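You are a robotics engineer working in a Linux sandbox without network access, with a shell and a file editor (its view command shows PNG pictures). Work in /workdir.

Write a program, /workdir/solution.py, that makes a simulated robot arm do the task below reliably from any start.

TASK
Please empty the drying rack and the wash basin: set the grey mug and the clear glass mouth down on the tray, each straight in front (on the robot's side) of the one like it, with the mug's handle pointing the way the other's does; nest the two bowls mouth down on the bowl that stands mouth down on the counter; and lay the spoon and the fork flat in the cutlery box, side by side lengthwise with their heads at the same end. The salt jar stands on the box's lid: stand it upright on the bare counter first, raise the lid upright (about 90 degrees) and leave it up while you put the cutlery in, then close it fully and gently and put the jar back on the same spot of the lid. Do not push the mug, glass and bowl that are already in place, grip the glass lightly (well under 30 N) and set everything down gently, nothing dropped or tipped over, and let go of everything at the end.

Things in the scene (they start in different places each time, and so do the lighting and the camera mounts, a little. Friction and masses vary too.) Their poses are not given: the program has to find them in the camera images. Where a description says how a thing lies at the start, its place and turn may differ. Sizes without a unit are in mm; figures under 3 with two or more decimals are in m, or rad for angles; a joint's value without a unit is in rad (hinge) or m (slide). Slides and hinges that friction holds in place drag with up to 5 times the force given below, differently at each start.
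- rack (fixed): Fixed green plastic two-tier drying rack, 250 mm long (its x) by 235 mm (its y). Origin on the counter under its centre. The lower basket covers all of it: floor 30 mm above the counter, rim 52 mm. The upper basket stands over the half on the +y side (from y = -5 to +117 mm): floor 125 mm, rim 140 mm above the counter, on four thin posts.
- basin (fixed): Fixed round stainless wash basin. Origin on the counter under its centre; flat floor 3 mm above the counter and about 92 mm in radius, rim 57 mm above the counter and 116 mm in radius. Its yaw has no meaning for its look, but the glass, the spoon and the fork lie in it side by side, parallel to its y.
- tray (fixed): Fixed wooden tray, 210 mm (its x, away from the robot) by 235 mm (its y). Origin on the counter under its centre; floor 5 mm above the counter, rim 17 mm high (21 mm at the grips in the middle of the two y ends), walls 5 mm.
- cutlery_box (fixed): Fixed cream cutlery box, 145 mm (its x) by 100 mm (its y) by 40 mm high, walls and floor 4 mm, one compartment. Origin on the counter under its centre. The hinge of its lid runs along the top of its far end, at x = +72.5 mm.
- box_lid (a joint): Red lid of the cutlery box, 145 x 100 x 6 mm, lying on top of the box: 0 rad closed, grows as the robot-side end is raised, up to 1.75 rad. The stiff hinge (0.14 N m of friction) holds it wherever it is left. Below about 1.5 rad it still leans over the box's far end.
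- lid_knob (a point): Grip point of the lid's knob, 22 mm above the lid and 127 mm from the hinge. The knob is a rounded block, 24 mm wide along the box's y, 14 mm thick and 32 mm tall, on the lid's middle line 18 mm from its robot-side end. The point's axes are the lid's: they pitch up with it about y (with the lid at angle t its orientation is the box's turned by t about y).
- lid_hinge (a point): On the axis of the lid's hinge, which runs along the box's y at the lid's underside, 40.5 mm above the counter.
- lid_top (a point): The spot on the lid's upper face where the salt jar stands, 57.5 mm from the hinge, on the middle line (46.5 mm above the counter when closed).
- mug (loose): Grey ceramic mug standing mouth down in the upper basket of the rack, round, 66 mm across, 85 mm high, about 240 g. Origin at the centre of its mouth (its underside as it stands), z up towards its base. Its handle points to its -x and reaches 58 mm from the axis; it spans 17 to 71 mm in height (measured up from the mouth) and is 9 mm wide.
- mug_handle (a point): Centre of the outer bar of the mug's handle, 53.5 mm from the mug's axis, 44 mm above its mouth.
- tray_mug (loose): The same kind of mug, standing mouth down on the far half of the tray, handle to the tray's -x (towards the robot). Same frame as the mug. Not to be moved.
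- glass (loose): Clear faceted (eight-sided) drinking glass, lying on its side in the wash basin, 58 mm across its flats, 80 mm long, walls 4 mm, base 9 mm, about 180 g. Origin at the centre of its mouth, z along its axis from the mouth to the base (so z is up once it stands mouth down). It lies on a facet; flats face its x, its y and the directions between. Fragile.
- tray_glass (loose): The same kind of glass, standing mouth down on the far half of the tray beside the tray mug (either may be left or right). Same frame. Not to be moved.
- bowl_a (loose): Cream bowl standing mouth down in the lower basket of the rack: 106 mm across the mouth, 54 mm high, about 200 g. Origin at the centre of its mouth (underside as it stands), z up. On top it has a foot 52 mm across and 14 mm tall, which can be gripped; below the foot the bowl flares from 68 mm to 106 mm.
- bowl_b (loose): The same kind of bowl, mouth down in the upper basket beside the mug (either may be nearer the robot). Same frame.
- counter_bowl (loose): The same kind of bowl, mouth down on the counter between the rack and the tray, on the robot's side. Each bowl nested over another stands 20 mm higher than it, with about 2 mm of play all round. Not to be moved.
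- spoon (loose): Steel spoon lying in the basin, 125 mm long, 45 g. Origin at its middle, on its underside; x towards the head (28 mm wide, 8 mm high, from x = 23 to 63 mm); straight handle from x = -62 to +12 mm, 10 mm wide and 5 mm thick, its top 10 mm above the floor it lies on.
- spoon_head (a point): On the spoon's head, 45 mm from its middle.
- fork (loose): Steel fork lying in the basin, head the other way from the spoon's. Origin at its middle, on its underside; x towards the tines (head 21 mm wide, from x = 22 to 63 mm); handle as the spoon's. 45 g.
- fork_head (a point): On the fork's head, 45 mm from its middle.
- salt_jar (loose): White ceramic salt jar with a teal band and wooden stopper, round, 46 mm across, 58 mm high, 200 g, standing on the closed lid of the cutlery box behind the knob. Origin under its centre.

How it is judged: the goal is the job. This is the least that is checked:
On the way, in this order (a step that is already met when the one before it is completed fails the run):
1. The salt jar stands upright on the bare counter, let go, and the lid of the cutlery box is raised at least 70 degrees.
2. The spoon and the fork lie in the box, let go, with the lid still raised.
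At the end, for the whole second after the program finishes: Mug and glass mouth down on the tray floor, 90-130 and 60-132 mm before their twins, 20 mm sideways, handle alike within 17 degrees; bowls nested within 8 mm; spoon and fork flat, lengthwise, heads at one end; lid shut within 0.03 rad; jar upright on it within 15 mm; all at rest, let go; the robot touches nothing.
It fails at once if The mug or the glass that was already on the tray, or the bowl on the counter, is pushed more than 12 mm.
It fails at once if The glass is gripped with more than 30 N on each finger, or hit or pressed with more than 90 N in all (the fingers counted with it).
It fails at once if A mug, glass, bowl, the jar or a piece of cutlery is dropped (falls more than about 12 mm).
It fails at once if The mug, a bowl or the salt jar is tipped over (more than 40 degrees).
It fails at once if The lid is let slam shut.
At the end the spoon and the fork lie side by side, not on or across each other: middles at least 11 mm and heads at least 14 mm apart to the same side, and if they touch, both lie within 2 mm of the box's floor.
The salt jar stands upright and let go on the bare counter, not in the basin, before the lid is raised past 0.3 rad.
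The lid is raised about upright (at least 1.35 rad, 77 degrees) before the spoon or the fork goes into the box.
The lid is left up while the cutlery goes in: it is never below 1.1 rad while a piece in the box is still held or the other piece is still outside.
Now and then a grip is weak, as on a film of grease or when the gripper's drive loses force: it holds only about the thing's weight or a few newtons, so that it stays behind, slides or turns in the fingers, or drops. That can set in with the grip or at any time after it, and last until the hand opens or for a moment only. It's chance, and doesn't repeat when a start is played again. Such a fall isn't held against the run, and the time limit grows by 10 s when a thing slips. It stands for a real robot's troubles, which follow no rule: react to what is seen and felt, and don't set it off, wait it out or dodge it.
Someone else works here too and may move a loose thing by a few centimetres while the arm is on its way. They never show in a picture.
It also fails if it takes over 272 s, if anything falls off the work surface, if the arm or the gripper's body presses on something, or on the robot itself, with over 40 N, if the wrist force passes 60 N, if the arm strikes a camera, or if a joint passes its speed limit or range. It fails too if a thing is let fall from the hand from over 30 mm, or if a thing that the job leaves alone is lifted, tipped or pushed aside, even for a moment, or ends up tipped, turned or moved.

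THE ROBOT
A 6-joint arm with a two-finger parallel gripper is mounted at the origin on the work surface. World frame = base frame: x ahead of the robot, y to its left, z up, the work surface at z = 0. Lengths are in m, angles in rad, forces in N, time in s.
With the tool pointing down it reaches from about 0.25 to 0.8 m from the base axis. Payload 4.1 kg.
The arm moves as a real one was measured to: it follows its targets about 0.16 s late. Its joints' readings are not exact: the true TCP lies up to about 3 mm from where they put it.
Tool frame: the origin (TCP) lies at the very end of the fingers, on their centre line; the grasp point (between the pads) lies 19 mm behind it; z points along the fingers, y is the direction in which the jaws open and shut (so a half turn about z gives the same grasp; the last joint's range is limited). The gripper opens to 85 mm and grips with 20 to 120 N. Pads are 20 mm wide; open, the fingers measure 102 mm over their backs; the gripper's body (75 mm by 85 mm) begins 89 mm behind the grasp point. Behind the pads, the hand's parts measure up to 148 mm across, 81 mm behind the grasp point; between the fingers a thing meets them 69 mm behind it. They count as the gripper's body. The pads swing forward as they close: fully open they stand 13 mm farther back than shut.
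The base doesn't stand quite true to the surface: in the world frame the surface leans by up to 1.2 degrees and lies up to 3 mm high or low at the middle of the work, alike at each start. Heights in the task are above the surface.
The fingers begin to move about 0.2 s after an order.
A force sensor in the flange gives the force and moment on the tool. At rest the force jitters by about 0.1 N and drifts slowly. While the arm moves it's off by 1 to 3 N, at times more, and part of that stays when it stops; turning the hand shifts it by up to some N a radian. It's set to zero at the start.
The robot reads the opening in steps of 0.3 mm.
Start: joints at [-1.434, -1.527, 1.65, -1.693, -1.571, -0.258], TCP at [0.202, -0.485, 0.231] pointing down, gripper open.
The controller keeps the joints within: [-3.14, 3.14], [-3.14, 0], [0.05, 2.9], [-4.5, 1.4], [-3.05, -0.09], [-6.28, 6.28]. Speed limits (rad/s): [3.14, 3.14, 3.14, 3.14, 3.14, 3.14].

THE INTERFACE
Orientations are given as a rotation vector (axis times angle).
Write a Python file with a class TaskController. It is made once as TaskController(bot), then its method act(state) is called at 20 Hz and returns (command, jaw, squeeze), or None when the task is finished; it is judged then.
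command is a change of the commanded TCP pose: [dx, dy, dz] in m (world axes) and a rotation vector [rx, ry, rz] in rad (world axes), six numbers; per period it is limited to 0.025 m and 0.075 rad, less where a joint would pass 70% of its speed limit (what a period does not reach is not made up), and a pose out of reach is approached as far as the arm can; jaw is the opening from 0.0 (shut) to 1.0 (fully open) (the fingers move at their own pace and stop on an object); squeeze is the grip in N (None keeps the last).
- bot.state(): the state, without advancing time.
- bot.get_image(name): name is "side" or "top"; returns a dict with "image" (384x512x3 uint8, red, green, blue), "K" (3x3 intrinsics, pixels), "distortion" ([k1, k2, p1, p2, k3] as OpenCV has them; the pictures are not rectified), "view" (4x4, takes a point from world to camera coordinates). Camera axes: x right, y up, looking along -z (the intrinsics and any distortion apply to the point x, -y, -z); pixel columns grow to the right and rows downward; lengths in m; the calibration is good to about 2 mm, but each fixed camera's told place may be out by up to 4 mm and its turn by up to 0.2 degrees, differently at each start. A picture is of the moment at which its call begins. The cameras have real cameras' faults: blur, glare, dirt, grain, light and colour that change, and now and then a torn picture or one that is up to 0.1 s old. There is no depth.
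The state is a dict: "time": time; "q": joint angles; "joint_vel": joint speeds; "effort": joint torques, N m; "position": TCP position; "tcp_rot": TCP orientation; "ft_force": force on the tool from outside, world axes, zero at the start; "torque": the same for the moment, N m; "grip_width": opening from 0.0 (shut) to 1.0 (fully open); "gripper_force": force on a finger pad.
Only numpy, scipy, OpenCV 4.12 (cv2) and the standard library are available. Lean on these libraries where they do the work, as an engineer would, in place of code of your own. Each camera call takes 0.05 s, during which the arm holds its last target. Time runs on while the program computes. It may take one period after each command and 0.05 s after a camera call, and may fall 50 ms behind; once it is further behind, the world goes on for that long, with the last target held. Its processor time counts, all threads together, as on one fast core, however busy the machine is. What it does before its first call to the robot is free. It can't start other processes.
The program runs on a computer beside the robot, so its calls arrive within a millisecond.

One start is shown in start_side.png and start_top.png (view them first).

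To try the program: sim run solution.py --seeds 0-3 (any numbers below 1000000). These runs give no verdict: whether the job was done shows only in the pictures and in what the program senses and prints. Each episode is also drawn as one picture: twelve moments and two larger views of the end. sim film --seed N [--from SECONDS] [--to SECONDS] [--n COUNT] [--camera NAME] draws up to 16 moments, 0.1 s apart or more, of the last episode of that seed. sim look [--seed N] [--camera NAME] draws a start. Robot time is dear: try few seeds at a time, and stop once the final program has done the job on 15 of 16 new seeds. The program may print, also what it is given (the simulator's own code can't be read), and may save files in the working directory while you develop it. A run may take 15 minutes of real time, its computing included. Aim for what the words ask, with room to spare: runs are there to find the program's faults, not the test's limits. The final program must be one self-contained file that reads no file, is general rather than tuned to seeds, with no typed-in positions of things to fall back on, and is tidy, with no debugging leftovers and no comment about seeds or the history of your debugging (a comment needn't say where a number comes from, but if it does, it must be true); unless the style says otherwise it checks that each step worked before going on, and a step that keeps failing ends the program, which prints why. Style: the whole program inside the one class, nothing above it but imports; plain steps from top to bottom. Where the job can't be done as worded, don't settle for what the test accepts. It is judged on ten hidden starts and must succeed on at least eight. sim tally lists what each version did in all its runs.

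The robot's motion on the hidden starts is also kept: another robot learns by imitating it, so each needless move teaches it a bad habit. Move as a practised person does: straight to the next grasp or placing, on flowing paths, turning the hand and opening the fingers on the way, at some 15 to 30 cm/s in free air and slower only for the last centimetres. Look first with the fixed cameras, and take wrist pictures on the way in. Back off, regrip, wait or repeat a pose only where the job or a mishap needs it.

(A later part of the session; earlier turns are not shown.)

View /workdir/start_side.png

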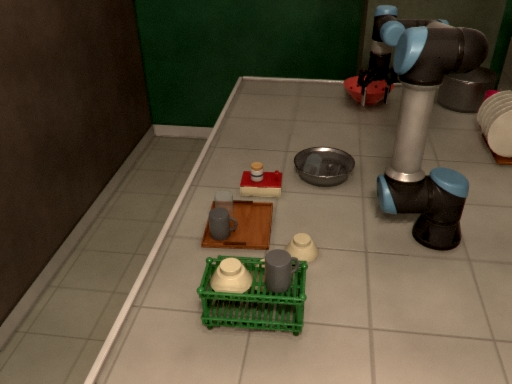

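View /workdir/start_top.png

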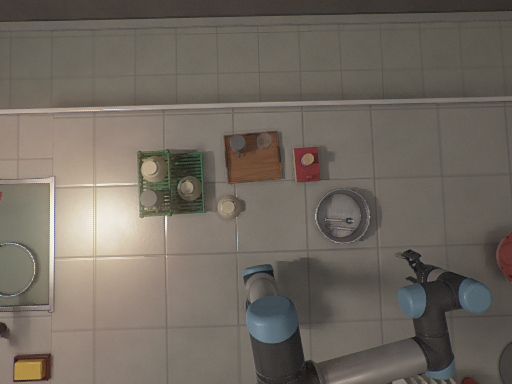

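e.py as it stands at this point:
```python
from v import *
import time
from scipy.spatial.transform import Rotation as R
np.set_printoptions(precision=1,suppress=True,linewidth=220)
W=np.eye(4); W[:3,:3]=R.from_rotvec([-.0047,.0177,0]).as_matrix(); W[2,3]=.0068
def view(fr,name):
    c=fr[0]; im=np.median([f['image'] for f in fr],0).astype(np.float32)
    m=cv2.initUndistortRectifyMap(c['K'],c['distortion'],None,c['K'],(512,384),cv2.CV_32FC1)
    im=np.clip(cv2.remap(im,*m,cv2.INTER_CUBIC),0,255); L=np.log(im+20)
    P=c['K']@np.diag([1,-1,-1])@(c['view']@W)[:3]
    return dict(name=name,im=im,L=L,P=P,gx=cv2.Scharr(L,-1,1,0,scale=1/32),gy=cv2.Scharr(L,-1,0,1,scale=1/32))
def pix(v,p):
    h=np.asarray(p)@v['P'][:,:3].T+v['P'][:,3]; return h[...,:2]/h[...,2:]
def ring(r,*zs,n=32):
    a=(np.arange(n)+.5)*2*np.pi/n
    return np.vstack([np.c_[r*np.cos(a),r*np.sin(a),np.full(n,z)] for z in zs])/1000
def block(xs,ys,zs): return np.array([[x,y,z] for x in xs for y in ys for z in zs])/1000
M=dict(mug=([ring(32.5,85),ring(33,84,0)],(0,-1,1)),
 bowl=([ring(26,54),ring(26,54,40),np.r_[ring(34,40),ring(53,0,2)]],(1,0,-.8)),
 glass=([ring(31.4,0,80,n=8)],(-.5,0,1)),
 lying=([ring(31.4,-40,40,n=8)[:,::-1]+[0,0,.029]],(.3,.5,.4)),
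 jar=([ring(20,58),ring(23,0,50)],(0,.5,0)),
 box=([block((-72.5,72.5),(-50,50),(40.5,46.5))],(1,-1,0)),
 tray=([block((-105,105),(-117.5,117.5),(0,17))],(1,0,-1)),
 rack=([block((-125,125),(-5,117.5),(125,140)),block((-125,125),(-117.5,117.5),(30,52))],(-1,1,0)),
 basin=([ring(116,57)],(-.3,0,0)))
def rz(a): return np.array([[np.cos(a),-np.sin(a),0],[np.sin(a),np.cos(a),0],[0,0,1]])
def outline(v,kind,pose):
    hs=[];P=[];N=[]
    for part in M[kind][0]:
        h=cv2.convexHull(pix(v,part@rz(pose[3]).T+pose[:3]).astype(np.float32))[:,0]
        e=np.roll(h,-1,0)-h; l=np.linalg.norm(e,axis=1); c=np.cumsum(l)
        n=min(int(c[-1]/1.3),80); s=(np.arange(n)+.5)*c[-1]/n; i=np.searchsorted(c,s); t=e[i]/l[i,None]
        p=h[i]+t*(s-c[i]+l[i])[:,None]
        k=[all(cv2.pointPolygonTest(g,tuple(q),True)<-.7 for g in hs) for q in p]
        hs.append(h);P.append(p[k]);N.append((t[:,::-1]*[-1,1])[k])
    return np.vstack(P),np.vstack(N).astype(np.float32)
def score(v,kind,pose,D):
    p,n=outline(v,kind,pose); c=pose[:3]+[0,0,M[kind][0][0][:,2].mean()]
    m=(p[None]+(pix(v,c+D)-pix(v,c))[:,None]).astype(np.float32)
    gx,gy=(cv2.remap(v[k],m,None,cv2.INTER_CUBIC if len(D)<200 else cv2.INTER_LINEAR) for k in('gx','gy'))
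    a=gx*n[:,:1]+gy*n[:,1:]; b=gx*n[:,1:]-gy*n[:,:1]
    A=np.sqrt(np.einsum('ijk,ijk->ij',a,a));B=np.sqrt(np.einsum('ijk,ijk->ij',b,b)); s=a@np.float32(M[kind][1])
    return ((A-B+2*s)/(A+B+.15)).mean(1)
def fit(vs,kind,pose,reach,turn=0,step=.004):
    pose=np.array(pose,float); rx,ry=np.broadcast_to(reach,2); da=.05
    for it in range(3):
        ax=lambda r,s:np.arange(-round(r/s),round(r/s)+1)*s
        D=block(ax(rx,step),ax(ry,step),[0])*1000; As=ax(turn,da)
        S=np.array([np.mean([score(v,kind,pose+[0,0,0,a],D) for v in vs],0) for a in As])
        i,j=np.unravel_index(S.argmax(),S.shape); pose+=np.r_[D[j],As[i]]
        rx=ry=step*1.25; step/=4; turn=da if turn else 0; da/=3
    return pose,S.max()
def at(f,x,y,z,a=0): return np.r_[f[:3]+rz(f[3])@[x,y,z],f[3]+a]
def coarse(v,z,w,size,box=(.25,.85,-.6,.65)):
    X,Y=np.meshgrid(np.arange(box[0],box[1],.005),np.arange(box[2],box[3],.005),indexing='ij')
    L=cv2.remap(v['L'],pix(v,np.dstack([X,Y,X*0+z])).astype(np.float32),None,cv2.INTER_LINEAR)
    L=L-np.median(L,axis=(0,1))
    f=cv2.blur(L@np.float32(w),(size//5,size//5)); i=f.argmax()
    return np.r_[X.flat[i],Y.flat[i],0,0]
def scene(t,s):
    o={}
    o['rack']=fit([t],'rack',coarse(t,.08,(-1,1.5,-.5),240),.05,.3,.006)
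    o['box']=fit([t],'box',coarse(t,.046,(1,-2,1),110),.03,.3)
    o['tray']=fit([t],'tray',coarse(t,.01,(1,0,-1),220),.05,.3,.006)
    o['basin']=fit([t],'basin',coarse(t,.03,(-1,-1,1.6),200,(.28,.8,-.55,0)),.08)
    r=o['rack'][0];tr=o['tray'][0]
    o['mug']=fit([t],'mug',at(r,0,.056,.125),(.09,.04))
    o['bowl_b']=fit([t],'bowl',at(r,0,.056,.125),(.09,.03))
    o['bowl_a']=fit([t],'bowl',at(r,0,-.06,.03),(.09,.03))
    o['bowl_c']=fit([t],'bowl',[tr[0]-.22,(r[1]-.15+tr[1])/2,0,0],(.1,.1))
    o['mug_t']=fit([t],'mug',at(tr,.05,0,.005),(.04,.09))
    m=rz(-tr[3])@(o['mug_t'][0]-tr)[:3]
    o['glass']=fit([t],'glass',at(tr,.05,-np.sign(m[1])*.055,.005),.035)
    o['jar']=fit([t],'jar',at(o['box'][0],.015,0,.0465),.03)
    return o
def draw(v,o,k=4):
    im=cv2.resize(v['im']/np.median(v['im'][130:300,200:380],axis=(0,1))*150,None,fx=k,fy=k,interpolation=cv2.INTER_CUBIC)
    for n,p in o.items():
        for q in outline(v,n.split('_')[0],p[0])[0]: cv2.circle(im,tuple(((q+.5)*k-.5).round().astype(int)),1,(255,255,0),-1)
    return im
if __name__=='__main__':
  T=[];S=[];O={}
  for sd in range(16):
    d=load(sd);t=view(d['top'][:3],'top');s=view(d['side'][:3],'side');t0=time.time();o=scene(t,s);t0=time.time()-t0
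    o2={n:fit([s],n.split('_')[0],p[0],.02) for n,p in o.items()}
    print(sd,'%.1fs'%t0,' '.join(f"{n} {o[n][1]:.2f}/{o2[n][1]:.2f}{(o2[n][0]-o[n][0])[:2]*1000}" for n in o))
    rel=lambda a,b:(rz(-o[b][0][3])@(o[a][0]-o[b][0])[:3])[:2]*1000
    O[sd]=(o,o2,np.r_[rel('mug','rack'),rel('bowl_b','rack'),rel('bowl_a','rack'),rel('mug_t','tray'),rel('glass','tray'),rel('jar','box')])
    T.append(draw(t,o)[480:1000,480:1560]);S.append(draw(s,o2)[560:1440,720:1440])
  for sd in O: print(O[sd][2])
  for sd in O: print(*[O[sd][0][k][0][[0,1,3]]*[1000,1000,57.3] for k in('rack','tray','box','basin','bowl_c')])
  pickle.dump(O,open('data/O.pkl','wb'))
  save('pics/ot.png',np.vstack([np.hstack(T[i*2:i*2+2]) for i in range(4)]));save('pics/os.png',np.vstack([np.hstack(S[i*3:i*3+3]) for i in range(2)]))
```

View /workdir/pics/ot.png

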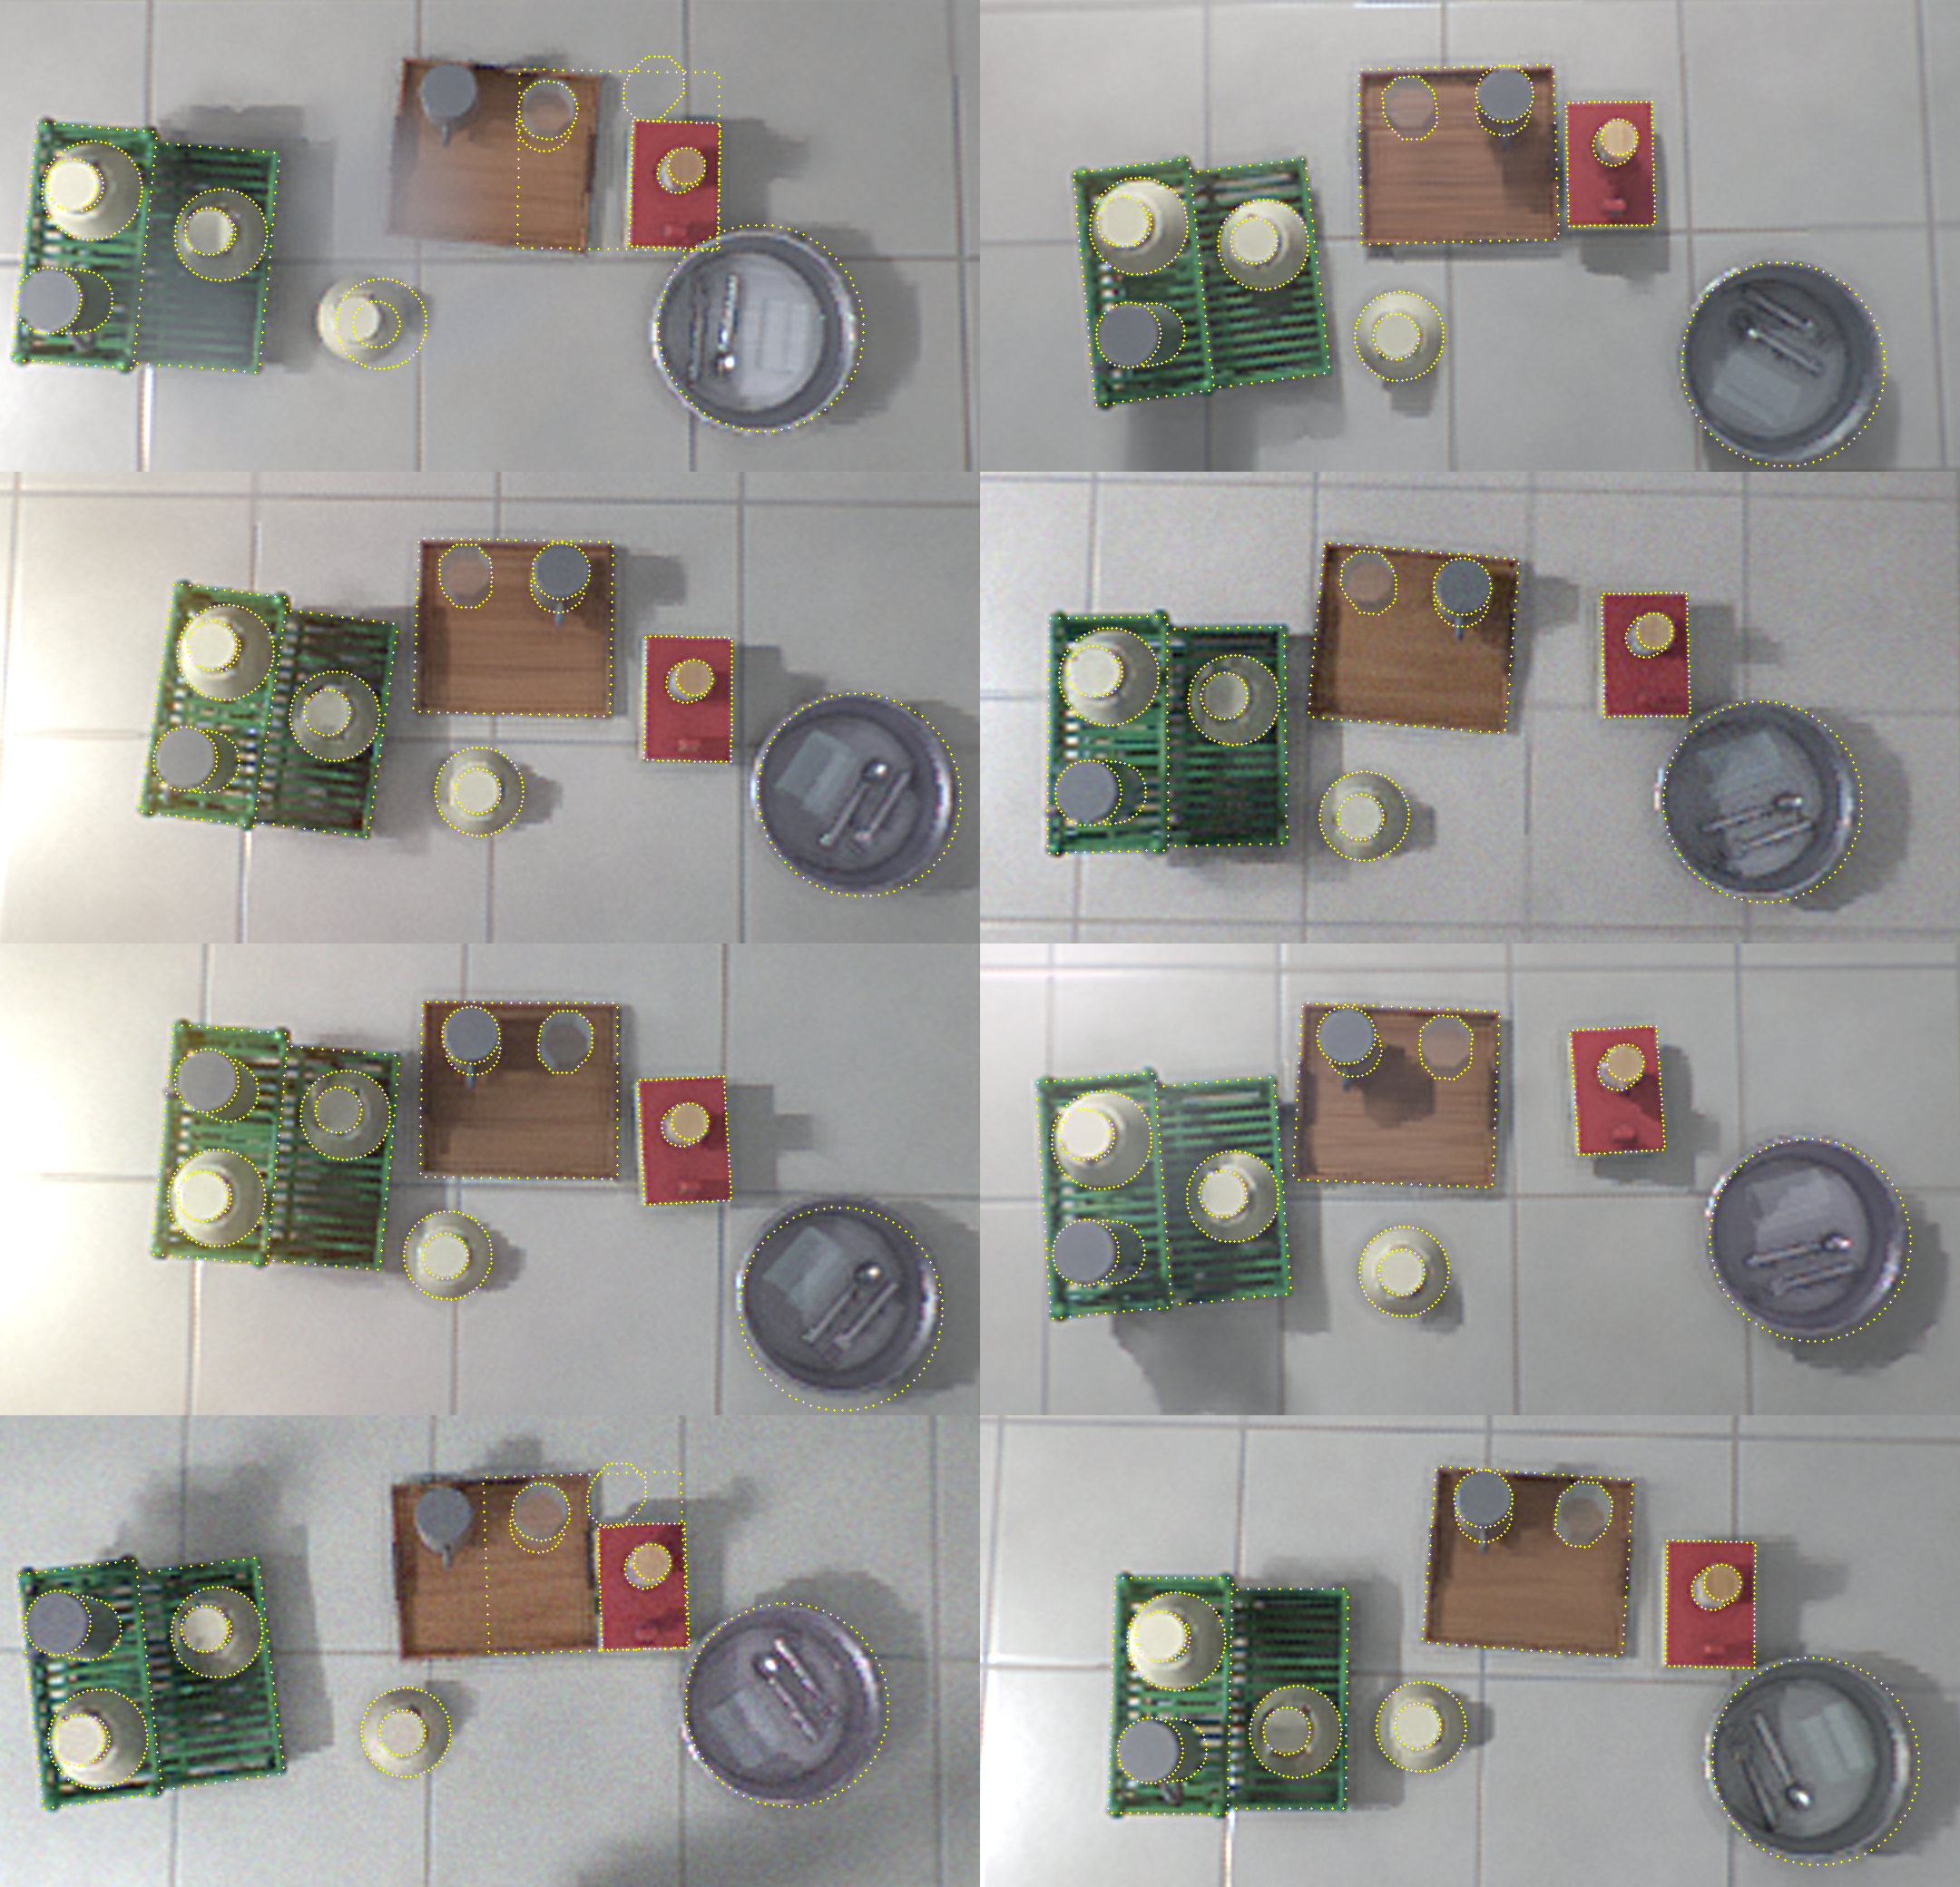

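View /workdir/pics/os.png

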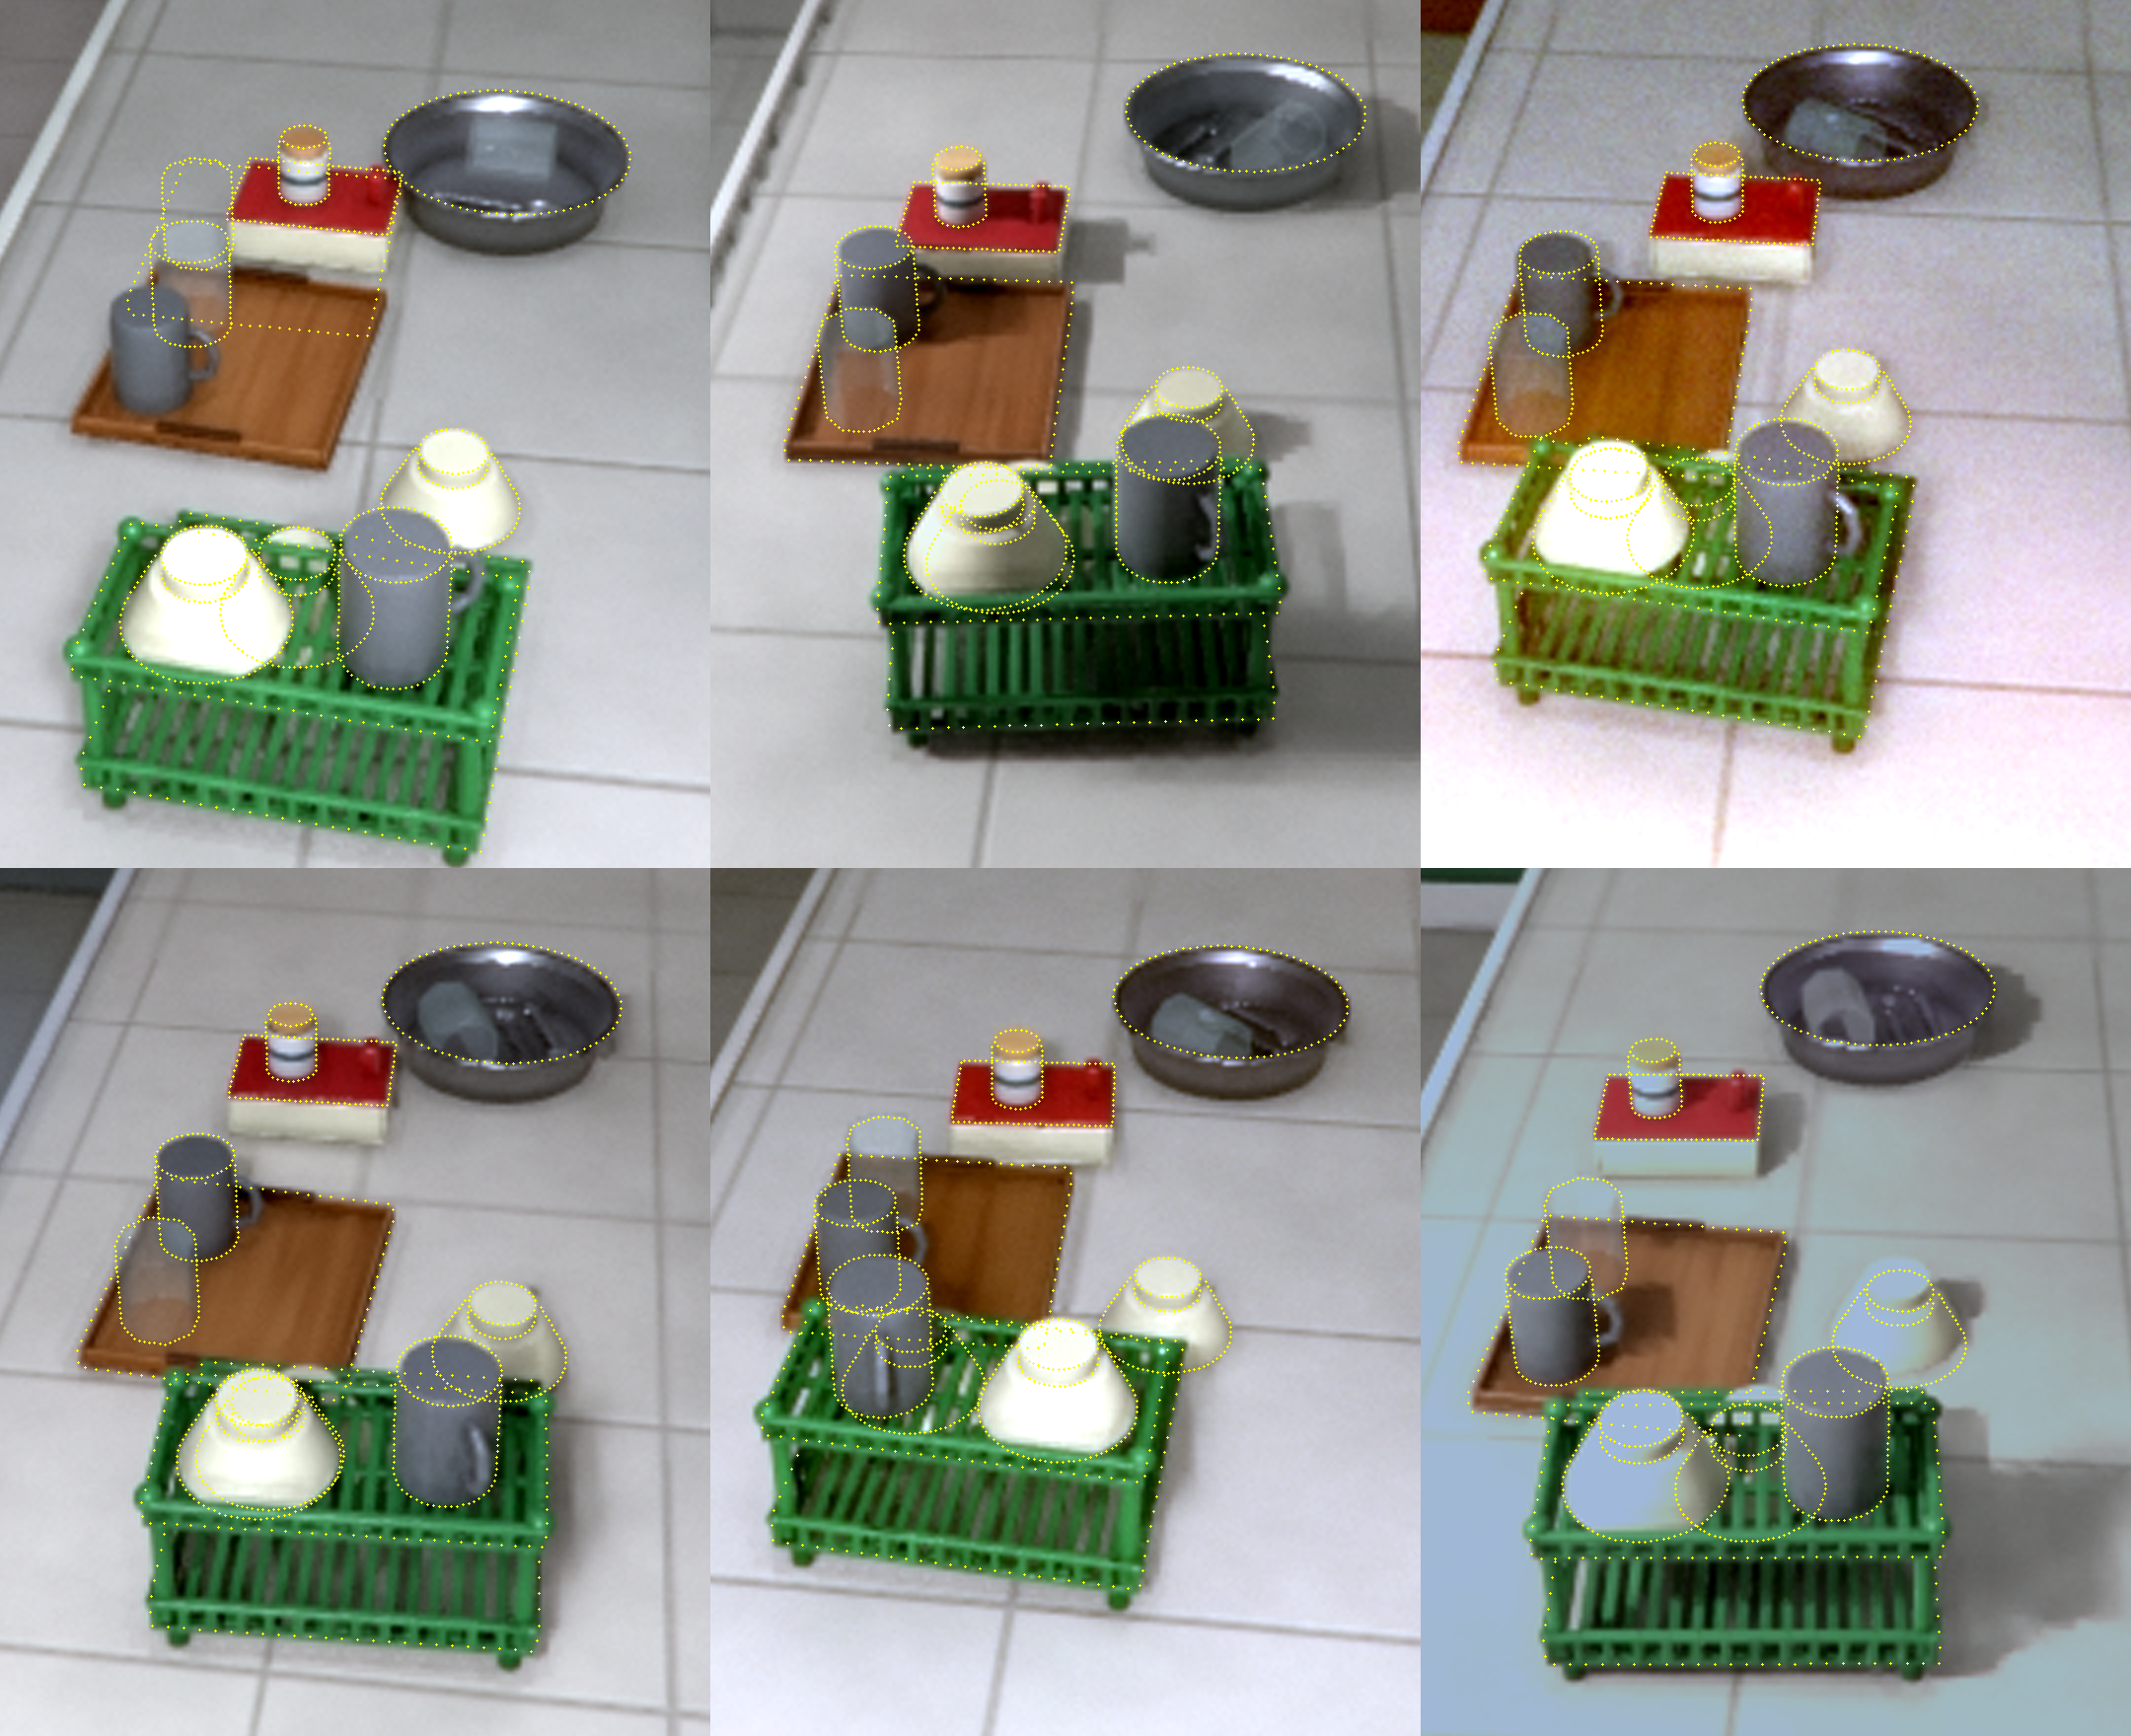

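```bash
cd /workdir; python3 - <<'E'
s=open('e.py').read()
s=s.replace("gx=cv2.Scharr(L,-1,1,0,scale=1/32),gy=cv2.Scharr(L,-1,0,1,scale=1/32))","gx=cv2.Scharr(im,-1,1,0,scale=1/32)/B,gy=cv2.Scharr(im,-1,0,1,scale=1/32)/B)")
s=s.replace("    P=c['K']@","    B=cv2.blur(im,(13,13))+20\n    P=c['K']@")
s=s.replace("(A+B+.15)","(A+B+(.15 if len(D)>200 else .4))")
s=s.replace("f=cv2.blur(L@np.float32(w),","f=cv2.blur(np.clip(L@np.float32(w),-.3,.3),")
s=s.replace("coarse(t,.046,(1,-2,1),110)","coarse(t,.046,(.5,-1.5,1),110)").replace("coarse(t,.01,(1,0,-1),220),.05","coarse(t,.01,(.5,.5,-1),220),.07")
s=s.replace("o['basin']=fit([t],'basin'","o['basin']=fit([s],'basin'").replace("basin=([ring(116,57)],(-.3,0,0))","basin=([ring(116,56),ring(97,0,30)],(-.5,-.5,0))")
s=s.replace("[tr[0]-.22,(r[1]-.15+tr[1])/2,0,0],(.1,.1)","[tr[0]-.2,(r[1]-.15+tr[1])/2,0,0],(.11,.16)")
open('e.py','w').write(s)
E
python3 e.py | head -32 | sed 's/bowl_a[^]]*]//; s/rack[^]]*]//'
cat > c.py <<'E'
from e import *
O=pickle.load(open('data/O.pkl','rb'))
A0=[176,58,-30,-73,-43,-80,33,-153,41,-118,-145,-63,-52,-88,167,29]
def patch(v,pose,z,hx,hy,res,key='L'):
    X,Y=np.meshgrid(np.arange(-hx,hx+res/2,res),np.arange(-hy,hy+res/2,res))
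    P=np.dstack([X,Y,X*0+z])@rz(pose[3]).T+pose[:3]
    return cv2.remap(v[key],pix(v,P).astype(np.float32),None,cv2.INTER_CUBIC)
if __name__=='__main__':
  T=[]
  for sd in range(16):
    d=load(sd);t=view(d['top'][:3],'top');o,o2,_=O[sd]
    off=np.mean([o2[k][0]-o[k][0] for k in('box','jar','tray')],0)
    b=o['basin'][0]-off;b[3]=np.radians(A0[sd])
    p=patch(t,b,.011,.12,.12,.0005).mean(2); p=128+(p-cv2.GaussianBlur(p,None,16))*400
    p[240,::4]=0;p[::4,240]=0;p[::20,::20]=255;T.append(p)
  save('pics/bt.png',np.vstack([np.hstack(T[i*4:i*4+4]) for i in range(4)]))
E
python3 c.py
```

View /workdir/pics/bt.png

```text
0 0.4s  box 1.10/0.90[-5.5  3. ] tray 0.40/0.87[-5.2 21. ] basin 0.75/0.75[ 0.  -0.2] mug 0.23/0.37[-5.2 -0.5] bowl_b 0.48/0.41[-7.8 -1. ]  bowl_c 0.29/0.24[-5.2  1.3] mug_t 0.28/0.14[ 0.8 15.8] glass 0.51/0.49[-6.   2.8] jar 0.66/0.41[-7.2  3.5]
1 0.4s  box 1.21/0.87[ 0.8 -9.8] tray 0.73/0.74[-0.5 -7.8] basin 0.72/0.72[-0.5  0. ] mug 0.36/0.43[ 0.8 -4. ] bowl_b 0.43/0.42[ 0.8 -7.5]  bowl_c 0.44/0.15[ 21. -20.] mug_t 0.30/0.25[ 1.5 -7.2] glass 0.43/0.58[ 3. -7.] jar 0.73/0.39[ 0.8 -6.5]
2 0.4s  box 1.16/0.96[4.5 5.8] tray 0.67/0.58[2.  4.5] basin 0.80/0.80[0. 0.] mug 0.30/0.34[4.  3.8] bowl_b 0.33/0.19[0.2 4.2]  bowl_c 0.41/0.15[ 15.5 -22.7] mug_t 0.35/0.19[13.2  4.5] glass 0.63/0.69[4.  5.5] jar 0.66/0.48[3.8 6.8]
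3 0.3s  box 1.12/0.91[3.5 5. ] tray 0.72/0.59[3.  5.3] basin 0.87/0.87[0.  0.2] mug 0.29/0.44[4.8 6.5] bowl_b 0.45/0.44[0.5 2. ]  bowl_c 0.37/0.11[-22.5 -12.2] mug_t 0.42/0.28[3.  3.5] glass 0.55/0.51[4.  4.3] jar 0.69/0.46[2.2 6. ]
4 0.4s  box 1.19/0.96[-1.5 -9. ] tray 0.78/0.58[-0.2 -5.8] basin 0.75/0.86[ 4.8 -0.2] mug 0.35/0.52[ 1.8 -4. ] bowl_b 0.27/0.37[-0.5 -2.8]  bowl_c 0.25/0.15[-0.3 -0.8] mug_t 0.35/0.22[ 1.5 -0.3] glass 0.85/0.26[-0.5 -0.5] jar 0.69/0.42[-2.2 -4.8]
5 0.3s  box 1.19/1.04[ 1.5 -1. ] tray 0.70/0.54[2.  1.3] basin 0.80/0.80[0. 0.] mug 0.29/0.35[1.2 2.2] bowl_b 0.37/0.32[ 1.2 -3.5]  bowl_c 0.52/0.11[20.8  5.5] mug_t 0.33/0.31[0.5 0.3] glass 0.55/0.18[0.  6.7] jar 0.67/0.36[1.  1.8]
6 0.3s  box 1.16/0.97[ 1.  -1.3] tray 0.76/0.92[ 3.5 -1.3] basin 0.65/0.65[0.  0.2] mug 0.36/0.42[4.  0.2] bowl_b 0.46/0.27[ 3.2 -1.2]  bowl_c 0.25/0.18[0.  4.5] mug_t 0.41/0.40[ 4.  -1.3] glass 0.83/0.28[ 4.  -7.2] jar 0.71/0.40[ 0.2 -1.3]
7 0.3s  box 1.25/0.92[ 4.2 -1.8] tray 0.73/0.81[4.2 0.3] basin 0.83/0.83[-0.2  0.5] mug 0.22/0.33[3.8 0.2] bowl_b 0.42/0.33[4.2 2. ]  bowl_c 0.32/0.16[3.8 1.5] mug_t 0.34/0.35[ 6.2 -1.3] glass 0.81/0.22[3.8 2.8] jar 0.66/0.39[ 3.8 -1. ]
8 0.3s  box 1.11/0.90[ -1.2 -10. ] tray 0.73/0.73[-2.2 -7.2] basin 0.62/0.62[0. 0.] mug 0.36/0.37[-2.5 -5. ] bowl_b 0.40/0.42[-2.8 -8.2]  bowl_c 0.31/0.18[-2.  -5.3] mug_t 0.33/0.25[ 3.5 -8.8] glass 0.61/0.34[-2.  -8.2] jar 0.69/0.48[-2.8 -5.2]
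9 0.4s  box 1.17/0.88[-3.  13.3] tray 0.74/0.72[-4.2 11.8] basin 0.74/0.74[ 0.  -0.2] mug 0.26/0.34[-2.2 10.5] bowl_b 0.44/0.38[-4.8  7. ]  bowl_c 0.26/0.20[-2.8 11.5] mug_t 0.35/0.24[-3.5 17.2] glass 0.51/0.52[-2.5 12.2] jar 0.68/0.39[-4.  14.8]
10 0.4s  box 1.20/0.88[-1.5  8.5] tray 0.80/0.70[-1.2  8.8] basin 0.94/0.94[-0.2  0. ] mug 0.27/0.32[0.8 6.2] bowl_b 0.44/0.43[-3.2  3.8]  bowl_c 0.28/0.21[-1.8  7.8] mug_t 0.40/0.23[-1.8  7.8] glass 0.75/0.19[-2.  17.8] jar 0.70/0.42[-1.8  9.8]
11 0.4s  box 1.27/0.91[ 4.5 -5.5] tray 0.82/0.65[ 2.2 -2.5] basin 0.38/0.49[ 8.2 -0.2] mug 0.42/0.52[ 1.8 -3. ] bowl_b 0.51/0.46[ 2.8 -4.2]  bowl_c 0.60/0.29[  7.8 -25.5] mug_t 0.42/0.36[ 4.2 -1. ] glass 0.64/0.21[ 6.8 -9.3] jar 0.61/0.38[ 5.2 -3.3]
12 0.4s  box 1.07/0.90[ 8.5 -3. ] tray 0.77/0.87[ 9.  -0.8] basin 0.46/0.65[ 6.8 -0.2] mug 0.21/0.40[11.5 -3. ] bowl_b 0.23/0.29[ 7.8 -4.5]  bowl_c 0.28/0.25[ 9.  -0.5] mug_t 0.31/0.32[ 9.2 -3.5] glass 0.65/0.21[8.5 4.8] jar 0.68/0.44[ 8.5 -2.2]
13 0.4s  box 1.13/0.92[-4.2 -3. ] tray 0.64/0.84[-5.2 -3. ] basin 0.63/0.63[-0.2 -0.2] mug 0.25/0.38[-1.  -5.5] bowl_b 0.39/0.43[-5.8 -4.5]  bowl_c 0.24/0.25[-4.2 -1.5] mug_t 0.32/0.27[-2.8 -0.7] glass 0.49/0.71[-4.2 -2.8] jar 0.66/0.44[-5.  -0.3]
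14 0.4s  box 1.21/0.90[ 4.8 -7. ] tray 0.67/0.69[ 4.5 -5.5] basin 0.75/0.75[0.2 0. ] mug 0.32/0.38[ 4.8 -3.5] bowl_b 0.43/0.47[ 4.5 -6.8]  bowl_c 0.26/0.15[ 5.2 -5.3] mug_t 0.34/0.26[ 3.8 -6. ] glass 0.57/0.48[ 5.5 -5.3] jar 0.68/0.38[ 3.8 -4.3]
15 0.4s  box 1.16/0.73[-4.  -1.3] tray 0.71/0.84[-3.8 -1.5] basin 0.65/0.65[0.2 0. ] mug 0.28/0.40[-4.5  1.8] bowl_b 0.45/0.45[-2.8 -2.5]  bowl_c 0.48/0.14[-16.8 -10.2] mug_t 0.37/0.40[-4.2  1. ] glass 0.58/0.20[  1.  -12.2] jar 0.64/0.21[-4.  -0.3]
[-60.2  56.   58.6  57.1  27.1 -59.5  44.2 -39.5  55.2  73.8  13.6  -1.6]
[-57.9  53.1  60.7  56.6  33.2 -57.2  54.4 -55.8  49.7  54.8  20.   -3. ]
[-62.6  55.5  58.6  54.6   9.7 -58.6  53.1 -51.5  53.5  58.3  18.    2.8]
[-63.2  52.5  61.8  57.1  42.4 -58.1  52.3 -53.   54.6  56.8  19.5   0.4]
[ 57.8  56.3 -59.1  56.4  51.8 -59.8  51.4  57.   51.5 -51.8  16.    3.2]
[-62.2  52.5  59.4  56.5  -7.  -59.2  53.9  55.3  52.6 -56.1  21.7  -1.3]
[ 57.8  54.  -59.8  56.   47.8 -59.4  51.3  53.8  54.9 -57.3  19.9  -2. ]
[-60.7  56.9  57.7  55.  -37.  -58.7  53.3  58.7  52.3 -56.6  16.   -0.5]
[ 55.8  55.  -61.1  57.2 -20.7 -58.8  47.3  54.7  55.6 -56.   18.   -2.7]
[-63.1  52.4  59.8  57.2  35.5 -58.8  52.9 -53.2  51.4  55.9  19.1   2.5]
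[-63.3  53.8  56.8  56.4  11.  -60.1  52.3  57.4  53.4 -52.9  19.7   2.5]
[ 61.1  56.  -62.   56.9 -35.6 -59.9  52.1  57.5  53.  -51.8  21.    3.3]
[-65.   55.   60.1  56.3  47.8 -59.1  54.5  57.7  56.  -55.3  13.1   2.8]
[-65.2  54.5  61.3  55.2   6.8 -59.1  51.3 -52.5  53.4  53.5  15.3  -0.5]
[ 57.8  52.3 -59.8  56.7  32.4 -58.1  54.5 -51.1  51.9  56.2  14.9  -4. ]
[-56.4  52.7  59.8  56.6 -30.8 -58.9  54.5  53.8  53.2 -52.2  15.9   2.2]
```

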